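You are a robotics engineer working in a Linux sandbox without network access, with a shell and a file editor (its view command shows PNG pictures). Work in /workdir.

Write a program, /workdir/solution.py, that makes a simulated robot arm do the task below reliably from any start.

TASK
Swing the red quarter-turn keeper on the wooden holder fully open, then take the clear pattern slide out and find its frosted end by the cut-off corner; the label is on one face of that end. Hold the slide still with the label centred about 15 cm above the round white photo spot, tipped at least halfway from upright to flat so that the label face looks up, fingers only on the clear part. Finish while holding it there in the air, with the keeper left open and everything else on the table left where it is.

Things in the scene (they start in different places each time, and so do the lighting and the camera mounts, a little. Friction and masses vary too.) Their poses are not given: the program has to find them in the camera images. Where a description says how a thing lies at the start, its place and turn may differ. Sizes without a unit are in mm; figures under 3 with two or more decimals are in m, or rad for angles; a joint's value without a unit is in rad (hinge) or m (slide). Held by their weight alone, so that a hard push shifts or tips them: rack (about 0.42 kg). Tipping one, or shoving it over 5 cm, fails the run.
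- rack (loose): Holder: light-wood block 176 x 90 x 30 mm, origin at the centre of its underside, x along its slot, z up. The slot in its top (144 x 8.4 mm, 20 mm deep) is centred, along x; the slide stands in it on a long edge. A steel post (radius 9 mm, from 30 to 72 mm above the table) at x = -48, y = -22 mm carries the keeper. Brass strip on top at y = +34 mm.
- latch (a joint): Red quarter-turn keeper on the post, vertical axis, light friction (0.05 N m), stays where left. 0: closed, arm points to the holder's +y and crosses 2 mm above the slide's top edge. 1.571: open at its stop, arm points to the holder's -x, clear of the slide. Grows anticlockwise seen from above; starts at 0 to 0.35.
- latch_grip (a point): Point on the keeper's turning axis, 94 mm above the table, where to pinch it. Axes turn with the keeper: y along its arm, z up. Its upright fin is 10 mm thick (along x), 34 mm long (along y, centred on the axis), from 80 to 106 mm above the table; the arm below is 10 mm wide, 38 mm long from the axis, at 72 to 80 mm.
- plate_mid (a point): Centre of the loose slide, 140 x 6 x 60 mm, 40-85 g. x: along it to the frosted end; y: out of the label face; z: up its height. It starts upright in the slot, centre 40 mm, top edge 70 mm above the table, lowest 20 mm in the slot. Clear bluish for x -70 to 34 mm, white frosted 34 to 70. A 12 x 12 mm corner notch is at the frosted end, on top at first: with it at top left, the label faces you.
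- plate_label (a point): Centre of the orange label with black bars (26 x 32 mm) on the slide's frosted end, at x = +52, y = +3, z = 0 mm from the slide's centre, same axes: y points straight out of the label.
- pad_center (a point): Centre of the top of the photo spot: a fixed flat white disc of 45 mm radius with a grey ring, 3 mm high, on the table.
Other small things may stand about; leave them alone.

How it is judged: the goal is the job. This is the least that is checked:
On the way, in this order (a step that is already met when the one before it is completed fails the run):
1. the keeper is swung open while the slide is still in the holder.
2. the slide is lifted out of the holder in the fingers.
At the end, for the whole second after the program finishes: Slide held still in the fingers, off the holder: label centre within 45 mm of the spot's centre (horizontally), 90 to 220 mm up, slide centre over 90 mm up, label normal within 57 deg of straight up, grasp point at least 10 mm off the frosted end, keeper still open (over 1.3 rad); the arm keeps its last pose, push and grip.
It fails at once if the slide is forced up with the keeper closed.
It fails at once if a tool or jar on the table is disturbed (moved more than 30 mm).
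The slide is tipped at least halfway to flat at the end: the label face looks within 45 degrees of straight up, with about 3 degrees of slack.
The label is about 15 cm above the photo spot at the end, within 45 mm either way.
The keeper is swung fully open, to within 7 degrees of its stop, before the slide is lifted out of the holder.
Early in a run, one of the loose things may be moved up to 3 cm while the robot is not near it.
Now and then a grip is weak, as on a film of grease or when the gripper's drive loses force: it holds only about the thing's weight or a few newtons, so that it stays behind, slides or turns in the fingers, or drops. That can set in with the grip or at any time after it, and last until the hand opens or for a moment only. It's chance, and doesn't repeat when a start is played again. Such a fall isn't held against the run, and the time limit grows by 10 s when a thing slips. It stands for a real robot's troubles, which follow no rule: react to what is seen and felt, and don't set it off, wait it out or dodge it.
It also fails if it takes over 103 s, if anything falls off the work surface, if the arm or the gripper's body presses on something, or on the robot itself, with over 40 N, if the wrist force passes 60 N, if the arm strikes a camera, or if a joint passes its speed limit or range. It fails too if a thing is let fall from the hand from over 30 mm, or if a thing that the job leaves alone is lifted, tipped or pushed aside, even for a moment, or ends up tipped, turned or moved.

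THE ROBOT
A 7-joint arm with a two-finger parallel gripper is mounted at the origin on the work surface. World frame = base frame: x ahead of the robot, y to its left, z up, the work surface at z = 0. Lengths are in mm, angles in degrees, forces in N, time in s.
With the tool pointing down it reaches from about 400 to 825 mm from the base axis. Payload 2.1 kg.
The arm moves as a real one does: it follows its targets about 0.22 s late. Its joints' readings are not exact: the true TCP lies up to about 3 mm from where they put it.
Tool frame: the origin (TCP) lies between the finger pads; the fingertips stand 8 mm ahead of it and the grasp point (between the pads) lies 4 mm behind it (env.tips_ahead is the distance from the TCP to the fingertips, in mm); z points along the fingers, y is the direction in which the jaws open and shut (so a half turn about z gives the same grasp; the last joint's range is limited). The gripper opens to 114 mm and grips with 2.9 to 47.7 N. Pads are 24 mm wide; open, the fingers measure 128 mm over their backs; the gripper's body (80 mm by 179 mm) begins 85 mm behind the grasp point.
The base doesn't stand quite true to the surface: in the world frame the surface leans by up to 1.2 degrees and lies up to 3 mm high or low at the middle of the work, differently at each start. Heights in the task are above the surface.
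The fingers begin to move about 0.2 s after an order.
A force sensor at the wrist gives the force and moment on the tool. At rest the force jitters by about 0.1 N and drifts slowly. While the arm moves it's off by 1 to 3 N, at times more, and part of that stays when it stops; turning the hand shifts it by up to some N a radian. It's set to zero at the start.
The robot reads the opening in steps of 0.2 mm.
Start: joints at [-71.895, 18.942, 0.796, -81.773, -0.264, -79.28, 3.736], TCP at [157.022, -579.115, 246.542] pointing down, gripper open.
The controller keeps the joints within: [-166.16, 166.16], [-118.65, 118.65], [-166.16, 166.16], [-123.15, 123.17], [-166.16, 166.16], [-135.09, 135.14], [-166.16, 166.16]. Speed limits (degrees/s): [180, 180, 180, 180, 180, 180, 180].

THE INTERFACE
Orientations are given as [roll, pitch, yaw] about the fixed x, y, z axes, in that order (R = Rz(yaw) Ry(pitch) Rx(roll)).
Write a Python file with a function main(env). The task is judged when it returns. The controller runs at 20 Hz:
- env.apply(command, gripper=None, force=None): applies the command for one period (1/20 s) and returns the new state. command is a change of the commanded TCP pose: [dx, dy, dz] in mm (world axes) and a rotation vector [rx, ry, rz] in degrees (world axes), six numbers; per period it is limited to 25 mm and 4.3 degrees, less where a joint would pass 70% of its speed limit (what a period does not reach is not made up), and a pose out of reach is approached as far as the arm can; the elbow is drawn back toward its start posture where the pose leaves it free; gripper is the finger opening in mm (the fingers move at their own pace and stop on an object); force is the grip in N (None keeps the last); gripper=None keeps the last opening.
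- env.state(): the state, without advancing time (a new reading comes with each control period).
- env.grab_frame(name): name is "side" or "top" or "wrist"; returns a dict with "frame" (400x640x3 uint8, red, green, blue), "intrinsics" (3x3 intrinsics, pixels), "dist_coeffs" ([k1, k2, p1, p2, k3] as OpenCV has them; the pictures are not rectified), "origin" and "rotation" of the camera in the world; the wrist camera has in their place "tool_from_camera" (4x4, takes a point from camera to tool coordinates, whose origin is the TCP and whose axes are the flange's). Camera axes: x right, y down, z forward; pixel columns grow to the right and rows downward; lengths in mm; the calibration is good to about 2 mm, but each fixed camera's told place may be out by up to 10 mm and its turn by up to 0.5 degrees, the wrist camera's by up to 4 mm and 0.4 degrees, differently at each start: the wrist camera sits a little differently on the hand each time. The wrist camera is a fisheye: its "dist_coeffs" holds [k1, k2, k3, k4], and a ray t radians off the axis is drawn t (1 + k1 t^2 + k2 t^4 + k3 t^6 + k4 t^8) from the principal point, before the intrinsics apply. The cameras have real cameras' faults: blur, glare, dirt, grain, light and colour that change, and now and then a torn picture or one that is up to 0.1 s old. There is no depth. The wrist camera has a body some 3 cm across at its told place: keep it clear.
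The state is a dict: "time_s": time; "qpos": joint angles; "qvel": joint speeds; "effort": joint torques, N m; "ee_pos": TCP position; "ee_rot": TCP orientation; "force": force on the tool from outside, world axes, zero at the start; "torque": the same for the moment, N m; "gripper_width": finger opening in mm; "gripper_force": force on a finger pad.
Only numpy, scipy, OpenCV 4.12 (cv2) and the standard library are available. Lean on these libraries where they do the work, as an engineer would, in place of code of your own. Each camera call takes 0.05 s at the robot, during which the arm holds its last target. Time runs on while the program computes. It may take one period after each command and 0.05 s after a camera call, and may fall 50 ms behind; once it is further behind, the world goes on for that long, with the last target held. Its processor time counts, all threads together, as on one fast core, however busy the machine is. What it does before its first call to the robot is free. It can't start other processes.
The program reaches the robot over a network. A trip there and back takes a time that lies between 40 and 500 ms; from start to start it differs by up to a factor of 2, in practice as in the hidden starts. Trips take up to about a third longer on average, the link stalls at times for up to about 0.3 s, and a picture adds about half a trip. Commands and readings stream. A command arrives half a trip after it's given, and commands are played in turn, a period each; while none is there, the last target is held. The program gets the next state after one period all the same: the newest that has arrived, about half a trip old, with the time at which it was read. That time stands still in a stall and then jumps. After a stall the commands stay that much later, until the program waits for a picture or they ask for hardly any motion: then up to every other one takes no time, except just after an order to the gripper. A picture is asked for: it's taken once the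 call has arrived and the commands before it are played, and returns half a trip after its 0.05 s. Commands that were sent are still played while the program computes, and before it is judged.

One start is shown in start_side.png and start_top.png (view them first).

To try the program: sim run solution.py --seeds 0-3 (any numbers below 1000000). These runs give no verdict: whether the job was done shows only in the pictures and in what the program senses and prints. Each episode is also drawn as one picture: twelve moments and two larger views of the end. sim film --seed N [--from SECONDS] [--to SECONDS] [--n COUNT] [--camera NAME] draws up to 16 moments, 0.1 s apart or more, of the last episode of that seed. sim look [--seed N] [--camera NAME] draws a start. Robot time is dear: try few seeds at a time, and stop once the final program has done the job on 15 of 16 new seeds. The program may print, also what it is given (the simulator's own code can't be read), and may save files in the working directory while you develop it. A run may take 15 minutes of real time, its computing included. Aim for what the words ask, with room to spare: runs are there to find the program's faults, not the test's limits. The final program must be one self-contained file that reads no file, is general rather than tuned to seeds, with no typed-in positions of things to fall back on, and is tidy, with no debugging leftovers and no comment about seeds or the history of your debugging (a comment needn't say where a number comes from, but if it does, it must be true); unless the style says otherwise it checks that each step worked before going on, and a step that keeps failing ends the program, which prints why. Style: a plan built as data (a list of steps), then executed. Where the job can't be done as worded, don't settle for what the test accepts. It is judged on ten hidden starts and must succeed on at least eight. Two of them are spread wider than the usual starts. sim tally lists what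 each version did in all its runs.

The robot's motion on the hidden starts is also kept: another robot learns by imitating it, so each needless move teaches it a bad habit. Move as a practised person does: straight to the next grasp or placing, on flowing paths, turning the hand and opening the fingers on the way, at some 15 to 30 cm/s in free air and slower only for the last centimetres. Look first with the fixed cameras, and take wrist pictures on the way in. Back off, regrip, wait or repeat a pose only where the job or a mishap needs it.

View /workdir/start_side.png

View /workdir/start_top.png

```bash
cd /workdir; ls -la; sim --help; nproc; python3 -c "import cv2,scipy,numpy;print(cv2.__version__,scipy.__version__,numpy.__version__)"
```

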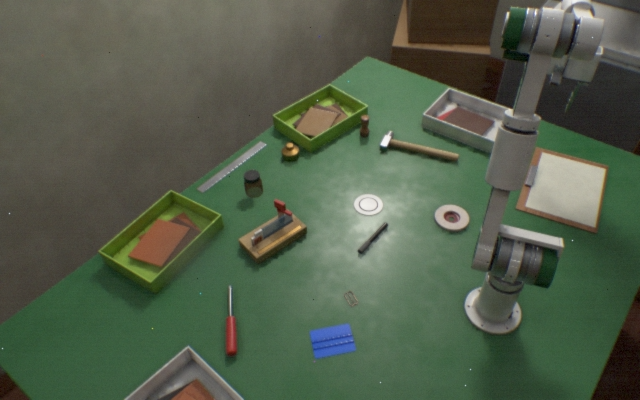

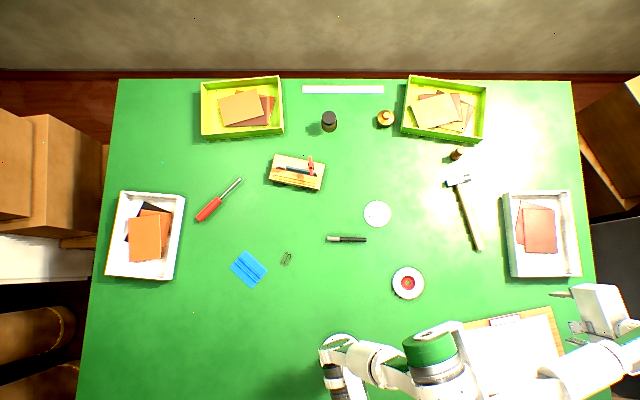

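```text
total 660
drwxr-xr-x  3 agent agent   4096 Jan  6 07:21 .
drwxr-xr-x 23 root  root    4096 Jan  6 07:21 ..
drwxr-xr-x  2 agent agent   4096 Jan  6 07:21 pics
-rw-r--r--  1 agent agent 348901 Jan  1  1970 start_side.png
-rw-r--r--  1 agent agent 310106 Jan  1  1970 start_top.png
usage: sim [-h] {run,look,film,tally} ...

positional arguments:
  {run,look,film,tally}

options:
  -h, --help            show this help message and exit
4
4.12.0 1.16.1 2.3.5
```

```bash
cd /workdir; sim run --help; sim look --help; sim film --help; sim tally; ls pics; for s in 1 2 3; do sim look --seed $s; done; sim look --seed 1 --camera wrist
```

```text
usage: sim run [-h] [--seeds SEEDS] [--film] program

positional arguments:
  program

options:
  -h, --help     show this help message and exit
  --seeds SEEDS
  --film
usage: sim look [-h] [--seed SEED] [--camera CAMERA]

options:
  -h, --help       show this help message and exit
  --seed SEED
  --camera CAMERA
usage: sim film [-h] [--seed SEED] [--from START] [--to STOP] [--n N]
                [--camera CAMERA]

options:
  -h, --help       show this help message and exit
  --seed SEED
  --from START
  --to STOP
  --n N
  --camera CAMERA
no runs yet
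picture: /workdir/pics/look_1.png
picture: /workdir/pics/look_2.png
picture: /workdir/pics/look_3.png
picture: /workdir/pics/look_4.png
```

View /workdir/pics/look_1.png

View /workdir/pics/look_2.png

View /workdir/pics/look_3.png

View /workdir/pics/look_4.png

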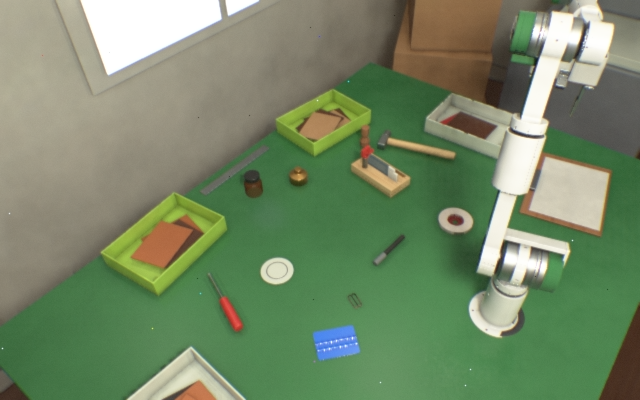

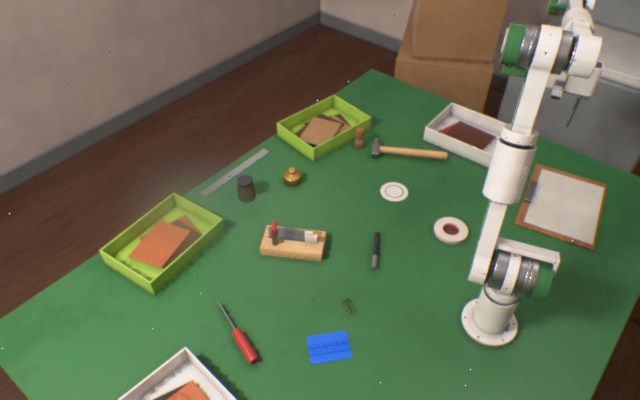

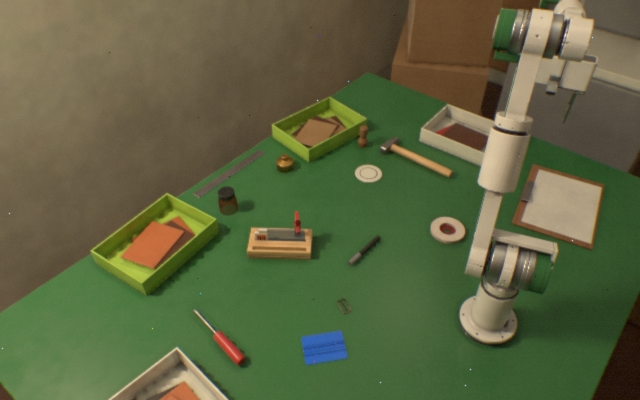

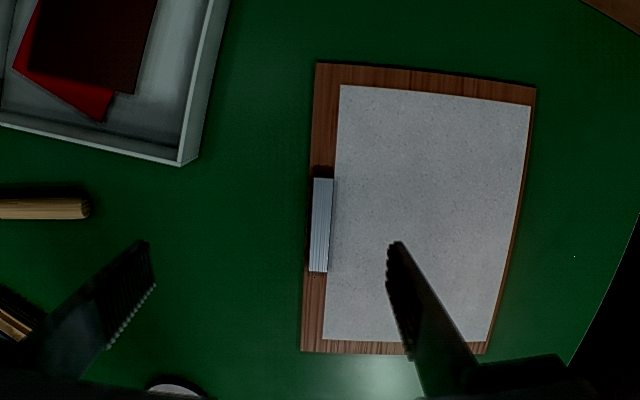

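```bash
mkdir -p /workdir/dev/data; cd /workdir; cat > dev/probe.py <<'E'
import numpy as np, pickle, time
from scipy.spatial.transform import Rotation as Rot
def main(env):
    log=[];fr=[]
    s=env.state(); print(s, env.tips_ahead, [a for a in dir(env) if not a.startswith('_')])
    def grab(n):
        t0=env.state()['time_s']; f=env.grab_frame(n); s=env.state(); fr.append((n,f,s)); print(n,t0,s['time_s'])
    for n in('top','side','wrist'):
        grab(n); print({k:v for k,v in fr[-1][1].items() if k!='frame'})
    P=[np.array(s['ee_pos'],float),Rot.from_euler('xyz',s['ee_rot'],degrees=True)]
    def go(p,R,T,g=None):
        p0,R0=P; n=int(T*20); rv=(R*R0.inv()).as_rotvec(degrees=True); u0=0
        for i in range(1,n+1):
            t=i/n;u=t*t*(3-2*t)
            c=np.r_[(np.array(p)-p0)*(u-u0),rv*(u-u0)];u0=u
            log.append((c,env.apply(c,gripper=g)))
        for i in range(12): log.append((np.zeros(6),env.apply(np.zeros(6))))
        P[0]=np.array(p,float);P[1]=R
    R0=P[1]; E=lambda a,v:Rot.from_euler(a,v,degrees=True)
    go([520,-200,260],E('z',50)*R0,2.5,50);grab('wrist');grab('top')
    go([560,100,220],E('z',140)*R0,2,30);grab('wrist');grab('side')
    go([560,100,260],E('y',-60)*E('z',72)*R0,2,6);grab('wrist');grab('side')
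    go([560,0,260],E('x',40)*E('z',72)*R0,2,0);grab('wrist')
    pickle.dump((log,fr),open('dev/data/probe.pkl','wb'))
E
sim run dev/probe.py --seeds 2
```

```text
seed 2: ran (15.62 s)
  peaks (forces smoothed over 0.04 s; joint_speed as a share of its limit): {'wrist_N': 0.91, 'joint_speed': 0.69}
  printed:
    {'time_s': 0.0, 'qpos': array([-7.18076130e+01,  1.91769359e+01,  9.95781365e-01, -8.20151638e+01,
            4.44463308e-03, -7.92744871e+01,  3.80871944e+00]), 'qvel': array([ 0.12864227,  0.2878898 ,  0.23052744, -0.26633138,  1.27377601,
            0.02970448,  0.20946035]), 'effort': array([-1.34763376e-01, -1.88196436e+01, -1.00478225e+00,  1.00689974e+01,
           -4.32871173e-01, -2.61760005e-01, -6.09123569e-04]), 'ee_pos': array([ 160.75214468, -576.5156385 ,  241.94605539]), 'ee_rot': array([-179.70009014,    0.48489185,  -74.67404967]), 'force': array([0., 0., 0.]), 'torque': array([ 0.00064337,  0.00335651, -0.00182808]), 'gripper_force': 0.0, 'gripper_width': 113.55999999999999} 8.0 ['Unreachable', 'apply', 'grab_frame', 'state', 'tips_ahead']
    top 0.0 0.2333
    {'intrinsics': array([[359.5       ,   0.        , 327.53888889],
           [  0.        , 359.11111111, 200.        ],
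           [  0.        ,   0.        ,   1.        ]]), 'dist_coeffs': array([-5.457e-02,  6.415e-02,  2.800e-04, -1.000e-05, -2.073e-02]), 'origin': array([ 253.25029195,   38.21082445, 1224.3226175 ]), 'rotation': array([-166.69176182,    0.7191272 ,  -95.59242595])}
    side 0.2333 0.5667
    {'intrinsics': array([[507.77777778,   0.        , 325.94444444],
           [  0.        , 507.77777778, 210.83333333],
           [  0.        ,   0.        ,   1.        ]]), 'dist_coeffs': array([-0.0038,  0.    ,  0.    ,  0.    ,  0.    ]), 'origin': array([-122.3067977 ,  809.58917366, 1125.63571412]), 'rotation': array([-135.56263292,    0.69972684, -140.59991726])}
    wrist 0.5667 0.9
    {'intrinsics': array([[419.3,   0. , 319.5],
           [  0. , 419. , 199.5],
           [  0. ,   0. ,   1. ]]), 'dist_coeffs': array([-0.012,  0.   ,  0.   ,  0.   ]), 'tool_from_camera': array([[-2.55630832e-04, -9.63911712e-01, -2.66221988e-01,
             7.93263660e+01],
           [ 9.99999618e-01, -4.69051109e-04,  7.38079992e-04,
             2.13258199e+01],
           [-8.36315667e-04, -2.66221698e-01,  9.63911463e-01,
            -1.70511182e+02],
           [ 0.00000000e+00,  0.00000000e+00,  0.00000000e+00,
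             1.00000000e+00]])}
    wrist 4.0083 4.3667
    top 4.3667 4.7
    wrist 7.3 7.65
    side 7.65 7.9917
    wrist 10.5833 10.9417
    side 10.9417 11.275
    wrist 13.875 14.2333
seed 2 drawn, picture: /workdir/pics/film_1_2.png
1 run
```

```bash
cd /workdir; cat > dev/v.py <<'E'
import pickle,cv2,numpy as np
log,fr=pickle.load(open('dev/data/probe.pkl','rb'))
im=[f['frame'][...,::-1] for n,f,s in fr[3:]]
im.append(im[0]*0)
cv2.imwrite('pics/a.png',np.vstack([np.hstack(im[i:i+2]) for i in range(0,8,2)]))
np.set_printoptions(precision=2,suppress=True,linewidth=200)
p=fr[0][2]['ee_pos'].copy()
for i,(c,s) in enumerate(log):
    p=p+c[:3]
    if i%3==0: print(i,round(s['time_s'],2),p,s['ee_pos'],s['ee_rot'],s['qpos'],s['force'],s['gripper_width'],round(s['gripper_force'],1))
E
python3 dev/v.py
```

View /workdir/pics/a.png

View /workdir/pics/film_1_2.png

```text
0 0.96 [ 160.99 -576.11  241.92] [ 160.61 -576.49  241.92] [-179.71    0.5   -74.68] [-71.81  19.18   0.99 -82.02  -0.   -79.28   3.81] [ 0.01 -0.24  0.13] 113.55999999999999 0.0
3 1.11 [ 167.09 -569.71  242.23] [ 160.62 -576.49  241.92] [-179.71    0.5   -74.68] [-71.81  19.18   0.99 -82.02  -0.   -79.28   3.81] [ 0.   -0.18 -0.06] 113.55999999999999 0.0
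6 1.24 [ 179.72 -556.48  242.86] [ 160.64 -576.49  241.92] [-179.71    0.5   -74.68] [-71.81  19.18   0.99 -82.02  -0.   -79.28   3.81] [ 0.05 -0.    0.18] 113.55999999999999 0.0
9 1.41 [ 197.93 -537.4   243.78] [ 160.52 -575.14  243.54] [-179.86    0.35  -74.48] [-71.69  18.88   0.99 -82.23  -0.16 -79.24   3.76] [ 0.06 -0.77 -0.43] 104.208 0.0
12 1.56 [ 220.79 -513.43  244.93] [ 166.96 -566.84  245.83] [-179.98    0.16  -73.43] [-70.88  17.93   1.14 -83.21  -0.33 -79.02   3.69] [-0.62  0.2  -0.61] 84.502 0.0
15 1.7 [ 247.38 -485.56  246.26] [ 182.37 -552.46  247.44] [-179.95    0.05  -71.37] [-69.44  16.64   1.7  -84.67  -0.44 -78.74   3.64] [-0.06 -0.62 -0.52] 65.464 0.0
18 1.86 [ 276.76 -454.77  247.74] [ 202.9  -531.61  248.91] [-179.97    0.    -68.5 ] [-67.37  14.95   2.47 -86.66  -0.62 -78.41   3.64] [-0.15 -0.57 -0.58] 50.935 0.0
21 2.01 [ 308.01 -422.02  249.31] [ 227.01 -506.9   250.28] [-179.97   -0.02  -65.17] [-64.91  13.15   3.45 -88.74  -0.77 -78.12   3.78] [-1.54  0.39 -0.85] 50.1 0.0
24 2.16 [ 340.19 -388.3   250.93] [ 254.49 -478.48  251.75] [-179.96   -0.03  -61.38] [-62.04  11.34   4.68 -90.76  -0.9  -77.91   4.11] [-0.03  0.1  -0.07] 49.933 0.0
27 2.31 [ 372.36 -354.57  252.55] [ 284.46 -447.33  253.32] [-179.96   -0.04  -57.22] [-58.84   9.7    6.12 -92.52  -1.01 -77.79   4.63] [ 0.61  0.11 -0.18] 49.933 0.0
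30 2.45 [ 403.61 -321.82  254.12] [ 314.93 -415.76  254.85] [-179.96   -0.05  -52.98] [-55.5    8.44   7.63 -93.81  -1.11 -77.78   5.27] [-0.58 -0.18 -0.32] 49.933 0.0
33 2.59 [ 432.99 -291.03  255.59] [ 345.55 -384.11  256.4 ] [-179.96   -0.13  -48.74] [-52.14   7.55   9.25 -94.63  -1.21 -77.78   6.03] [0.1  0.26 0.18] 49.933 0.0
36 2.76 [ 459.58 -263.16  256.93] [ 380.59 -346.95  258.17] [-179.96   -0.13  -43.83] [-48.19   7.07  11.16 -94.97  -1.37 -77.97   7.  ] [ 0.13  1.3  -1.55] 49.933 0.0
39 2.91 [ 482.45 -239.2   258.08] [ 409.3  -313.69  258.65] [179.99   0.02 -39.57] [-44.72   7.03  12.78 -94.96  -1.59 -78.21   7.86] [-0.91  0.84 -1.05] 49.933 0.0
42 3.06 [ 500.66 -220.11  258.99] [ 436.24 -283.17  260.65] [179.95   0.05 -35.6 ] [-41.43   7.36  14.2  -94.35  -1.88 -78.58   8.63] [-0.57 -0.26  0.2 ] 49.933 0.0
45 3.21 [ 513.28 -206.88  259.63] [ 461.6  -256.61  262.08] [179.95  -0.04 -32.07] [-38.42   8.09  15.34 -93.34  -2.23 -78.83   9.27] [-0.21 -0.49 -0.25] 49.933 0.0
48 3.35 [ 519.39 -200.48  259.93] [ 481.57 -235.14  263.15] [179.96  -0.03 -29.24] [-35.91   8.92  16.09 -92.25  -2.55 -79.16   9.72] [ 0.63 -0.26  0.44] 49.933 0.0
51 3.51 [ 519.81 -200.04  259.96] [ 499.4  -218.11  264.08] [179.98  -0.04 -26.93] [-33.64   9.94  16.45 -90.94  -2.88 -79.49  10.03] [0.59 0.54 0.42] 49.933 0.0
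54 3.66 [ 519.81 -200.04  259.96] [ 510.59 -207.17  264.34] [-179.97   -0.02  -25.47] [-32.03  10.68  16.42 -90.02  -3.02 -79.72  10.14] [-0.05  0.24 -0.42] 49.933 0.0
57 3.81 [ 519.81 -200.04  259.96] [ 514.85 -203.47  264.45] [180.    -0.   -24.99] [-30.92  11.06  15.81 -89.53  -3.05 -79.83  10.14] [-0.16  0.61  0.09] 49.933 0.0
60 3.96 [ 519.81 -200.04  259.96] [ 515.68 -203.32  264.53] [179.95  -0.   -24.9 ] [-30.1   11.24  14.94 -89.28  -2.98 -79.86   9.99] [-0.12  0.21  0.02] 49.933 0.0
63 4.8 [ 520.1  -197.86  259.67] [ 516.26 -202.61  264.6 ] [180.    -0.01 -24.83] [-27.98  11.55  12.51 -88.85  -2.53 -79.87   9.55] [0.06 0.25 0.3 ] 49.933 0.0
66 4.94 [ 521.53 -187.15  258.24] [ 516.26 -202.61  264.59] [180.    -0.01 -24.83] [-27.98  11.55  12.51 -88.85  -2.53 -79.87   9.55] [0.16 0.23 0.31] 49.933 0.0
69 5.09 [ 523.97 -168.84  255.8 ] [ 516.3  -201.99  264.58] [179.99  -0.   -24.58] [-27.78  11.55  12.34 -88.85  -2.5  -79.87   9.34] [ 0.18 -0.02 -0.21] 49.933 0.0
72 5.25 [ 527.22 -144.45  252.54] [ 518.3  -197.42  264.35] [-179.99   -0.1   -22.9 ] [-27.04  11.55  12.07 -88.88  -2.44 -79.73   8.11] [0.32 0.16 0.32] 34.568999999999996 0.0
75 5.38 [ 531.08 -115.51  248.69] [ 518.47 -188.64  261.83] [179.98   0.03 -19.93] [-26.13  11.35  11.98 -89.44  -2.4  -79.48   6.  ] [-0.39  0.47 -0.81] 30.227 0.0
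78 5.53 [535.35 -83.53 244.42] [ 520.48 -171.12  259.27] [179.96   0.04 -14.4 ] [-24.58  10.93  12.24 -90.3   -2.39 -79.07   2.3 ] [-1.06  0.41  0.05] 30.06 0.0
81 5.7 [539.81 -50.04 239.96] [ 524.82 -142.79  255.64] [-179.98    0.03   -6.08] [-22.45  10.43  13.13 -91.37  -2.39 -78.5   -2.96] [0.39 0.16 0.  ] 30.06 0.0
84 5.85 [544.28 -16.54 235.49] [ 529.17 -113.55  251.87] [-179.95    0.02    2.51] [-20.25  10.09  14.14 -92.29  -2.47 -77.96  -8.31] [-0.63 -0.54  0.05] 30.06 0.0
87 5.99 [548.54  15.44 231.23] [533.6  -82.93 247.9 ] [-179.95    0.01   11.53] [-17.95   9.92  15.25 -93.02  -2.61 -77.44 -13.88] [-0.25  0.47 -0.56] 30.06 0.0
90 6.15 [552.4   44.38 227.37] [538.78 -46.49 243.89] [-179.96   -0.07   22.19] [-15.32   9.91  16.72 -93.59  -2.85 -76.88 -20.39] [-0.53  1.46 -0.41] 30.06 0.0
93 6.3 [555.65  68.76 224.12] [543.47 -11.78 241.16] [179.95  -0.23  32.37] [-12.8   10.06  18.09 -93.81  -3.13 -76.41 -26.61] [ 0.6   0.66 -0.38] 30.06 0.0
96 6.44 [558.09  87.07 221.67] [546.88  17.27 237.12] [179.92  -0.18  41.37] [-10.5   10.52  19.08 -93.83  -3.49 -76.05 -32.26] [0.06 1.09 0.21] 30.06 0.0
99 6.6 [559.52  97.79 220.25] [548.65  46.36 231.29] [-179.92    0.03   50.15] [ -8.08  11.21  19.93 -93.8   -3.87 -75.75 -37.7 ] [-1.1  -0.55 -0.7 ] 30.06 0.0
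102 6.75 [559.81  99.96 219.96] [551.27  69.01 227.99] [-179.9     0.04   56.95] [ -6.04  11.88  20.38 -93.44  -4.2  -75.54 -41.96] [ 0.43  1.05 -0.18] 30.06 0.0
105 6.89 [559.81  99.96 219.96] [553.18  84.9  225.91] [-179.9     0.03   61.64] [ -4.41  12.43  20.43 -93.04  -4.4  -75.42 -44.95] [-0.19  0.34  0.66] 30.06 0.0
108 7.05 [559.81  99.96 219.96] [554.8   95.07 224.92] [-179.93   -0.01   64.35] [ -2.97  12.85  19.97 -92.64  -4.45 -75.35 -46.68] [-0.7   0.72 -0.11] 30.06 0.0
111 7.2 [559.81  99.96 219.96] [555.81  96.42 224.7 ] [179.99   0.04  65.02] [ -1.95  13.07  18.97 -92.35  -4.39 -75.32 -47.33] [-0.77  0.29  0.05] 30.06 0.0
114 8.04 [559.81  99.96 220.03] [556.24  97.94 224.6 ] [-179.99   -0.02   65.23] [  0.95  13.47  15.63 -91.75  -3.7  -75.29 -48.11] [-0.64  0.52 -0.05] 30.06 0.0
117 8.19 [559.81  99.96 221.08] [556.27  97.57 224.59] [-180.     -0.01   65.2 ] [  0.96  13.47  15.59 -91.75  -3.7  -75.29 -48.12] [-0.45  0.51 -0.24] 30.06 0.0
120 8.33 [559.81  99.96 223.2 ] [556.45  97.56 224.55] [179.98  -0.07  65.13] [  1.04  13.47  15.45 -91.74  -3.64 -75.22 -48.12] [-0.81  0.38 -0.2 ] 30.06 0.0
123 8.48 [559.81  99.96 226.21] [558.29  97.99 224.86] [179.55  -0.84  64.35] [  1.43  13.22  14.68 -91.98  -3.11 -74.35 -47.82] [-0.03  0.21 -0.13] 21.71 0.0
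126 8.64 [559.81  99.96 229.88] [557.16  97.78 226.28] [178.43  -2.85  62.04] [  1.91  11.76  13.28 -93.58  -1.75 -71.89 -46.66] [ 0.17 -0.12 -0.27] 7.013999999999999 0.0
129 8.79 [559.81  99.96 234.04] [555.29  97.37 228.52] [177.    -5.86  58.62] [  2.36   9.6   11.65 -96.01   0.07 -68.3  -44.74] [-0.32  0.18  0.42] 6.012 0.0
132 8.94 [559.81  99.96 238.46] [555.28  97.55 231.54] [175.07 -10.39  54.01] [  2.93   6.71   9.82 -99.46   2.22 -62.89 -41.81] [-0.76  0.55 -0.38] 6.012 0.0
135 9.09 [559.81  99.96 242.95] [555.39  97.7  235.2 ] [173.27 -16.05  48.32] [   3.75    3.3     7.98 -103.77    4.28  -56.13  -37.59] [-0.7  -0.05 -0.13] 6.012 0.0
138 9.23 [559.81  99.96 247.3 ] [555.58  97.69 239.04] [171.85 -22.11  42.69] [   4.75   -0.16    6.51 -108.44    5.62  -48.72  -32.68] [-0.08  0.9  -0.52] 6.012 0.0
141 9.38 [559.81  99.96 251.32] [555.82  97.21 243.17] [171.05 -28.96  36.12] [   5.86   -3.82    5.68 -113.83    5.64  -40.06  -25.52] [-0.88  0.36  0.29] 6.012 0.0
144 9.54 [559.81  99.96 254.79] [555.7   93.54 247.1 ] [170.92 -35.72  28.94] [   9.16   -6.95    3.66 -119.28    1.67  -30.96  -14.22] [-0.35  0.06 -0.84] 6.012 0.0
147 9.69 [559.81  99.96 257.53] [554.34  89.38 250.66] [171.42 -39.8   24.12] [  21.49   -7.74   -6.55 -121.77   -7.81  -25.61   -0.52] [-0.17 -0.15 -0.28] 6.012 0.0
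150 9.84 [559.81  99.96 259.31] [551.65  87.32 253.65] [172.09 -42.01  21.13] [  38.39   -7.87  -20.72 -122.59  -19.77  -23.5    13.9 ] [-0.45  0.25 -0.21] 6.012 0.0
153 9.99 [559.81  99.96 259.96] [548.43  87.19 258.44] [172.59 -43.44  19.31] [  56.8    -8.91  -35.46 -122.85  -32.83  -24.04   28.62] [-0.7   0.64  0.3 ] 6.012 0.0
156 10.13 [559.81  99.96 259.96] [547.88  86.72 264.47] [173.2  -44.65  17.49] [  73.79  -11.61  -47.92 -122.92  -45.99  -27.21   42.92] [-0.52 -0.19 -0.03] 6.012 0.0
159 10.29 [559.81  99.96 259.96] [552.72  88.54 268.15] [174.39 -46.01  15.33] [  85.3   -14.48  -55.6  -122.96  -55.86  -30.42   53.73] [-0.2  -0.14 -0.38] 6.012 0.0
162 10.43 [559.81  99.96 259.96] [555.71  89.44 268.78] [174.77 -46.55  14.42] [  88.77  -15.28  -57.86 -122.96  -59.12  -31.51   57.44] [-0.56  0.19  0.09] 6.012 0.0
165 10.58 [559.81  99.96 259.96] [556.59  92.02 269.24] [174.49 -46.8   14.83] [  89.79  -15.38  -58.38 -123.    -60.21  -31.69   58.4 ] [-0.25  0.11 -0.14] 6.012 0.0
168 11.43 [559.81  98.36 259.96] [556.42  94.84 269.04] [173.96 -46.86  15.61] [  90.13  -15.22  -58.43 -123.09  -60.63  -31.64   58.58] [-0.54  0.18  0.13] 6.012 0.0
171 11.57 [559.81  93.89 259.96] [556.38  95.03 269.03] [173.9  -46.86  15.7 ] [  90.15  -15.22  -58.43 -123.09  -60.63  -31.64   58.53] [-0.26  0.01  0.01] 6.012 0.0
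174 11.72 [559.81  87.05 259.96] [554.59  95.59 266.54] [174.12 -46.35  15.87] [  90.46  -15.36  -58.65 -123.04  -59.64  -31.76   57.46] [-0.41  0.78 -0.1 ] 2.6719999999999997 0.0
177 11.88 [559.81  78.36 259.96] [554.45  92.11 266.14] [176.01 -45.    15.02] [  91.53  -16.3   -59.98 -121.75  -55.28  -32.55   52.82] [-0.22  0.44  0.17] 0.5009999999999999 0.0
180 12.02 [559.81  68.32 259.96] [554.87  86.56 267.03] [179.15 -42.85  13.65] [  94.02  -18.48  -62.42 -119.44  -49.49  -34.84   46.43] [-0.66  0.55 -0.19] 0.5009999999999999 0.0
183 12.18 [559.81  57.44 259.96] [555.43  78.34 268.34] [-176.15  -39.35   11.99] [  98.06  -22.61  -65.83 -115.71  -42.93  -39.6    38.74] [-0.18  0.81 -0.45] 0.5009999999999999 0.0
186 12.32 [559.81  46.22 259.96] [555.78  69.5  268.88] [-171.25  -35.15   11.02] [ 102.1   -27.39  -68.99 -111.32  -37.48  -45.61   31.95] [-0.35  0.52  0.18] 0.5009999999999999 0.0
189 12.47 [559.81  35.16 259.96] [555.95  59.86 268.99] [-165.82  -30.23   10.12] [ 106.03  -32.35  -71.96 -106.23  -32.72  -52.54   26.52] [-0.5  -0.23  0.19] 0.5009999999999999 0.0
192 12.62 [559.81  24.78 259.96] [556.11  49.36 268.96] [-160.24  -24.81    9.77] [ 109.88  -37.2   -74.8  -100.55  -28.5   -60.01   22.24] [-0.65 -0.46  0.62] 0.5009999999999999 0.0
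195 12.78 [559.81  15.59 259.96] [556.32  38.4  268.81] [-154.81  -19.27   10.05] [113.57 -41.72 -77.44 -94.64 -24.89 -67.55  19.17] [0.14 1.28 0.27] 0.5009999999999999 0.0
198 12.93 [559.81   8.08 259.96] [557.55  25.97 268.06] [-149.92  -14.03   10.82] [116.97 -45.84 -79.75 -88.83 -22.12 -74.77  17.22] [-0.73  0.35  0.16] 0.5009999999999999 0.0
201 13.07 [559.81   2.76 259.96] [557.5   17.01 267.64] [-145.36   -9.36   11.89] [119.9  -49.33 -81.51 -83.74 -19.64 -81.    16.26] [-0.09  0.35 -0.13] 0.5009999999999999 0.0
204 13.22 [559.81   0.15 259.96] [557.57   7.84 267.11] [-140.91   -4.91   13.24] [122.62 -52.68 -82.94 -78.81 -17.43 -86.96  15.95] [-0.09  0.16 -0.17] 0.5009999999999999 0.0
207 13.38 [559.81  -0.04 259.96] [557.61   1.02 266.63] [-137.54   -1.69   14.53] [124.57 -55.21 -83.75 -75.17 -15.91 -91.35  16.08] [ 0.33  0.03 -0.41] 0.5009999999999999 0.0
210 13.52 [559.81  -0.04 259.96] [557.54  -3.27 266.36] [-135.32    0.4    15.39] [125.78 -56.92 -84.05 -72.87 -15.03 -94.14  16.49] [-0.08  0.13 -0.09] 0.5009999999999999 0.0
213 13.68 [559.81  -0.04 259.96] [557.01  -5.31 266.63] [-133.89    1.73   15.72] [126.36 -57.96 -84.05 -71.65 -14.47 -95.66  17.1 ] [ 0.27  0.18 -0.02] 0.5009999999999999 0.0
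216 13.82 [559.81  -0.04 259.96] [556.68  -5.75 267.26] [-133.37    2.14   15.79] [126.47 -58.45 -83.75 -71.3  -14.46 -96.17  17.51] [ 0.01 -0.29 -0.21] 0.5009999999999999 0.0
```

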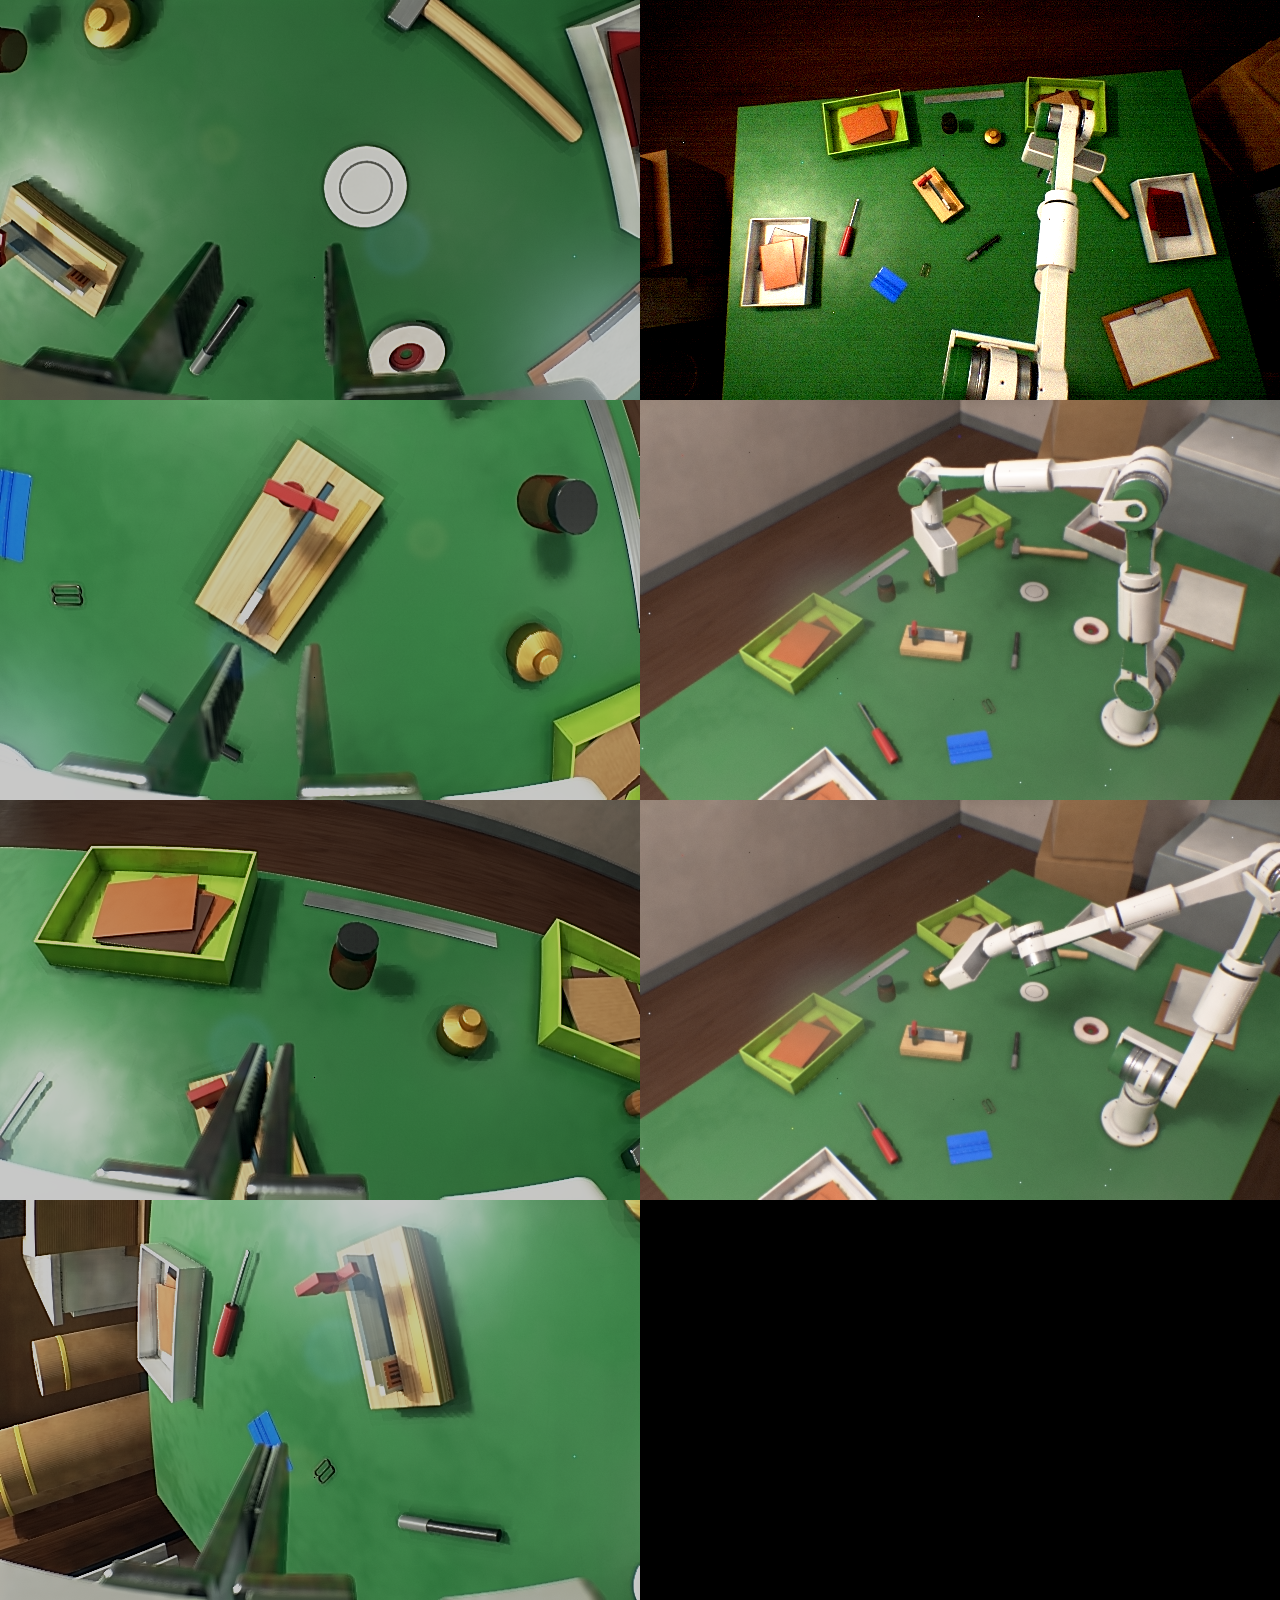

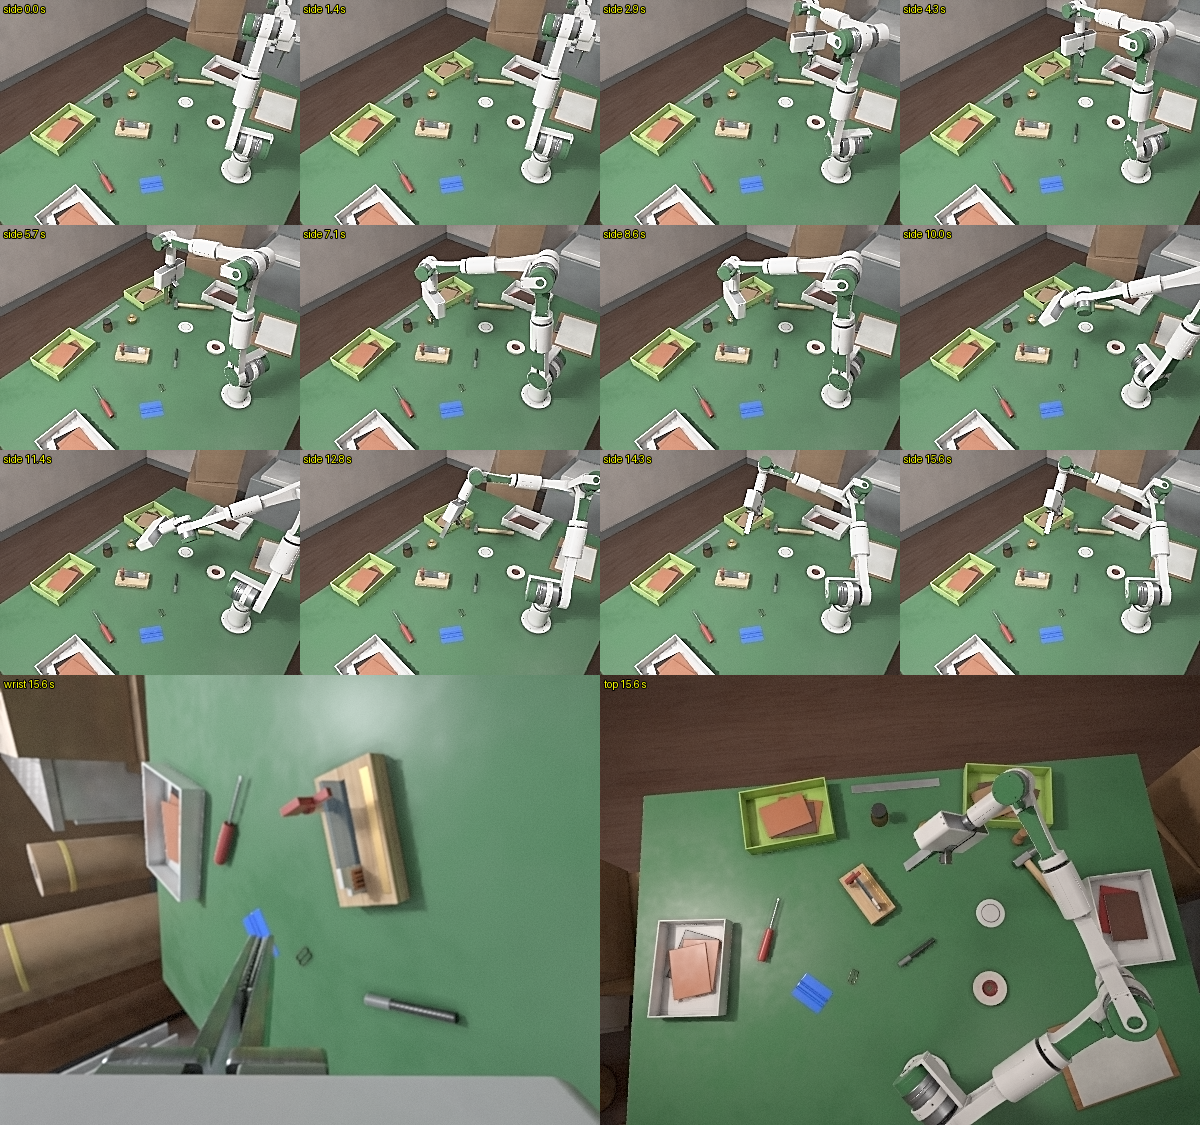

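```bash
cd /workdir; cat > dev/kin.py <<'E'
import pickle,numpy as np
from scipy.spatial.transform import Rotation as Rot
from scipy.optimize import least_squares
np.set_printoptions(precision=3,suppress=True,linewidth=200)
log,fr=pickle.load(open('dev/data/probe.pkl','rb'))
Q=np.array([s['qpos'] for c,s in log]);P=np.array([s['ee_pos'] for c,s in log]);R=Rot.from_euler('xyz',[s['ee_rot'] for c,s in log],degrees=True)
import itertools
def chain(q,sg):
    Rs=[Rot.identity(len(q))]
    for i,a in enumerate('zyzyzyz'): Rs.append(Rs[-1]*Rot.from_euler(a,sg[i]*q[:,i],degrees=True))
    return Rs
best=[]
for sg in itertools.product([1,-1],repeat=7):
    Rs=chain(Q,sg); D=Rs[-1].inv()*R; m=D.mean(); best.append(((m.inv()*D).magnitude().max(),sg,m.as_euler('xyz',degrees=True)))
best.sort(key=lambda x:x[0]); print(best[:4])
sg=best[0][1]; Rs=chain(Q,sg)
A=np.concatenate([r.as_matrix() for r in Rs],2).reshape(-1,24)
x=np.linalg.lstsq(A,P.ravel(),rcond=1e-6)[0]; print(x.reshape(8,3),np.abs(A@x-P.ravel()).max())
E
python3 dev/kin.py
for s in 0 1 3 4 5 6 7 8 9 10 11 12; do sim look --seed $s --camera top; done; ls pics
```

```text
[(np.float64(9.632473349698526e-16), (1, 1, 1, -1, 1, -1, 1), array([  0.,   0., 180.])), (np.float64(0.9473800193462135), (1, 1, 1, 1, -1, -1, -1), array([-177.201,   11.561,    4.039])), (np.float64(0.9746043849314362), (1, 1, 1, 1, 1, 1, 1), array([-18.498,  34.323, 174.242])), (np.float64(1.394623196767439), (1, 1, 1, 1, -1, 1, 1), array([  3.135,  28.982, 173.802]))]
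[[ -0.      0.    106.82 ]
 [ -0.     33.22  106.82 ]
 [  0.     33.22  237.515]
 [  0.    -33.66  237.515]
 [  0.    -33.66  225.76 ]
 [ -0.    -18.03  225.76 ]
 [  0.    -18.03  166.085]
 [  0.     -0.    166.085]] 1.0800249583553523e-12
picture: /workdir/pics/look_5.png
picture: /workdir/pics/look_6.png
picture: /workdir/pics/look_7.png
picture: /workdir/pics/look_8.png
picture: /workdir/pics/look_9.png
picture: /workdir/pics/look_10.png
picture: /workdir/pics/look_11.png
picture: /workdir/pics/look_12.png
picture: /workdir/pics/look_13.png
picture: /workdir/pics/look_14.png
picture: /workdir/pics/look_15.png
picture: /workdir/pics/look_16.png
a.png
film_1_2.png
look_1.png
look_10.png
look_11.png
look_12.png
look_13.png
look_14.png
look_15.png
look_16.png
look_2.png
look_3.png
look_4.png
look_5.png
look_6.png
look_7.png
look_8.png
look_9.png
```

```bash
cd /workdir; python3 -c "
import cv2,numpy as np
im=[cv2.imread(f'pics/look_{i}.png') for i in range(5,17)]
cv2.imwrite('pics/a.png',np.vstack([np.hstack(im[i:i+3]) for i in range(0,12,3)]))"
```

View /workdir/pics/a.png

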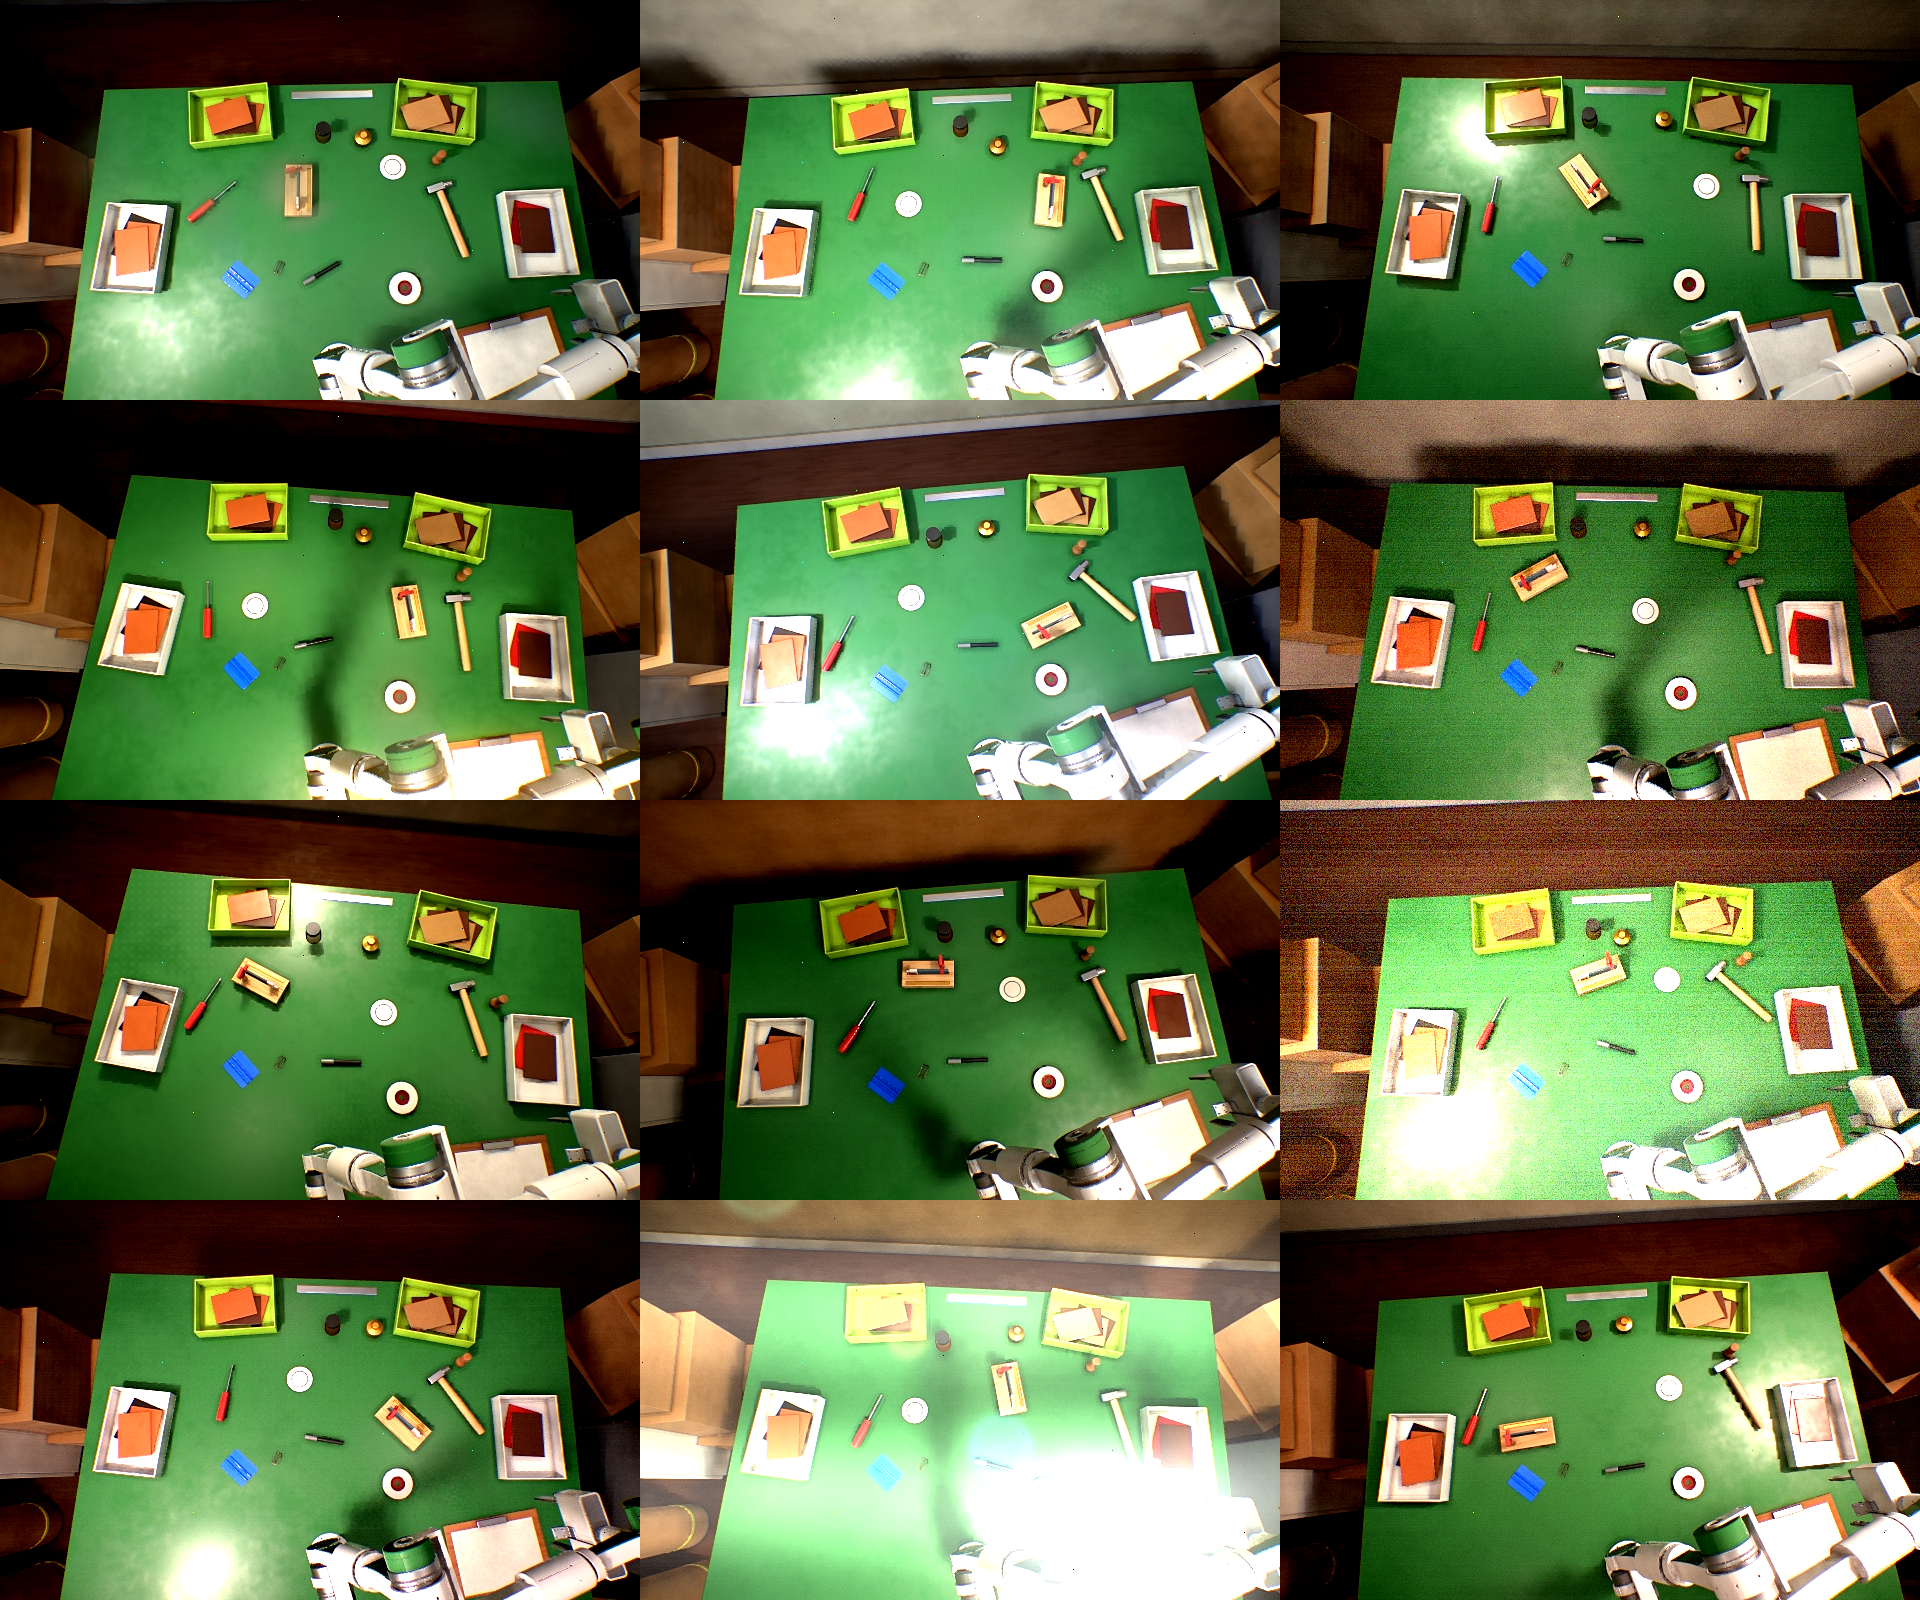

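```bash
cd /workdir; cat > dev/snap.py <<'E'
import pickle,os
def main(env):
    fr={n:env.grab_frame(n) for n in('top','side','wrist')}
    k=len([f for f in os.listdir('dev/data') if f.startswith('snap')])
    pickle.dump((fr,env.state()),open('dev/data/snap%02d_%d.pkl'%(k,int(abs(fr['top']['origin'][0])*1000)),'wb'))
    s=env.state(); print(s['time_s'],s['ee_pos'].round(1),s['ee_rot'].round(1),fr['wrist']['tool_from_camera'][:3,3].round(1))
E
sim run dev/snap.py --seeds 0-15 | grep -v -e peaks -e printed -e drawn; ls dev/data
```

```text
seed 0: ran (2.5 s)
    1.0833 [ 159.7 -578.6  246.4] [-179.9    0.   -74.6] [  79.3   21.3 -170.5]
seed 1: ran (2.53 s)
    1.0917 [ 157.4 -578.5  244.5] [-1.799e+02  1.000e-01 -7.470e+01] [  79.3   21.3 -170.5]
seed 2: ran (2.3 s)
    0.9 [ 160.7 -576.5  241.9] [-179.7    0.5  -74.7] [  79.3   21.3 -170.5]
seed 3: ran (2.29 s)
    0.9 [ 159.4 -577.   242.1] [-180.     0.5  -74.7] [  79.3   21.3 -170.5]
seed 4: ran (2.52 s)
    1.1 [ 157.9 -579.7  244. ] [-180.     0.2  -74.8] [  79.3   21.3 -170.5]
seed 5: ran (2.81 s)
    1.3583 [ 160.6 -576.4  244.4] [-179.7    0.2  -74.7] [  79.3   21.3 -170.5]
seed 6: ran (2.74 s)
    1.3083 [ 157.2 -577.6  242.1] [-180.     0.5  -74.7] [  79.3   21.3 -170.5]
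seed 7: ran (2.72 s)
    1.275 [ 159.3 -576.9  244.5] [-179.9    0.2  -74.7] [  79.3   21.3 -170.5]
seed 8: ran (2.48 s)
    1.0583 [ 159.  -578.1  241.9] [-179.7    0.3  -74.8] [  79.3   21.3 -170.5]
seed 9: ran (2.34 s)
    0.9417 [ 157.1 -577.4  244.5] [-180.     0.2  -74.7] [  79.3   21.3 -170.5]
seed 10: ran (2.88 s)
    1.425 [ 157.3 -577.6  244.5] [-180.     0.2  -74.8] [  79.3   21.3 -170.5]
seed 11: ran (2.27 s)
    0.875 [ 160.9 -577.6  241.9] [-179.7    0.3  -74.7] [  79.3   21.3 -170.5]
seed 12: ran (2.19 s)
    0.8167 [ 159.3 -577.   242. ] [-180.     0.5  -74.7] [  79.3   21.3 -170.5]
seed 13: ran (2.63 s)
    1.2083 [ 157.2 -577.4  244.5] [-180.     0.2  -74.8] [  79.3   21.3 -170.5]
seed 14: ran (2.43 s)
    1.0 [ 159.2 -577.   242. ] [-180.     0.5  -74.7] [  79.3   21.3 -170.5]
seed 15: ran (2.6 s)
    1.1583 [ 159.6 -577.8  242.1] [-179.9    0.3  -74.6] [  79.3   21.3 -170.5]
16 run
probe.pkl
snap00_253250.pkl
snap01_245866.pkl
snap02_265491.pkl
snap03_262801.pkl
snap04_258847.pkl
snap05_255098.pkl
snap06_297364.pkl
snap07_227167.pkl
snap08_285027.pkl
snap09_239957.pkl
snap10_274055.pkl
snap11_298527.pkl
snap12_246299.pkl
snap13_264060.pkl
snap14_293197.pkl
snap15_249940.pkl
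```

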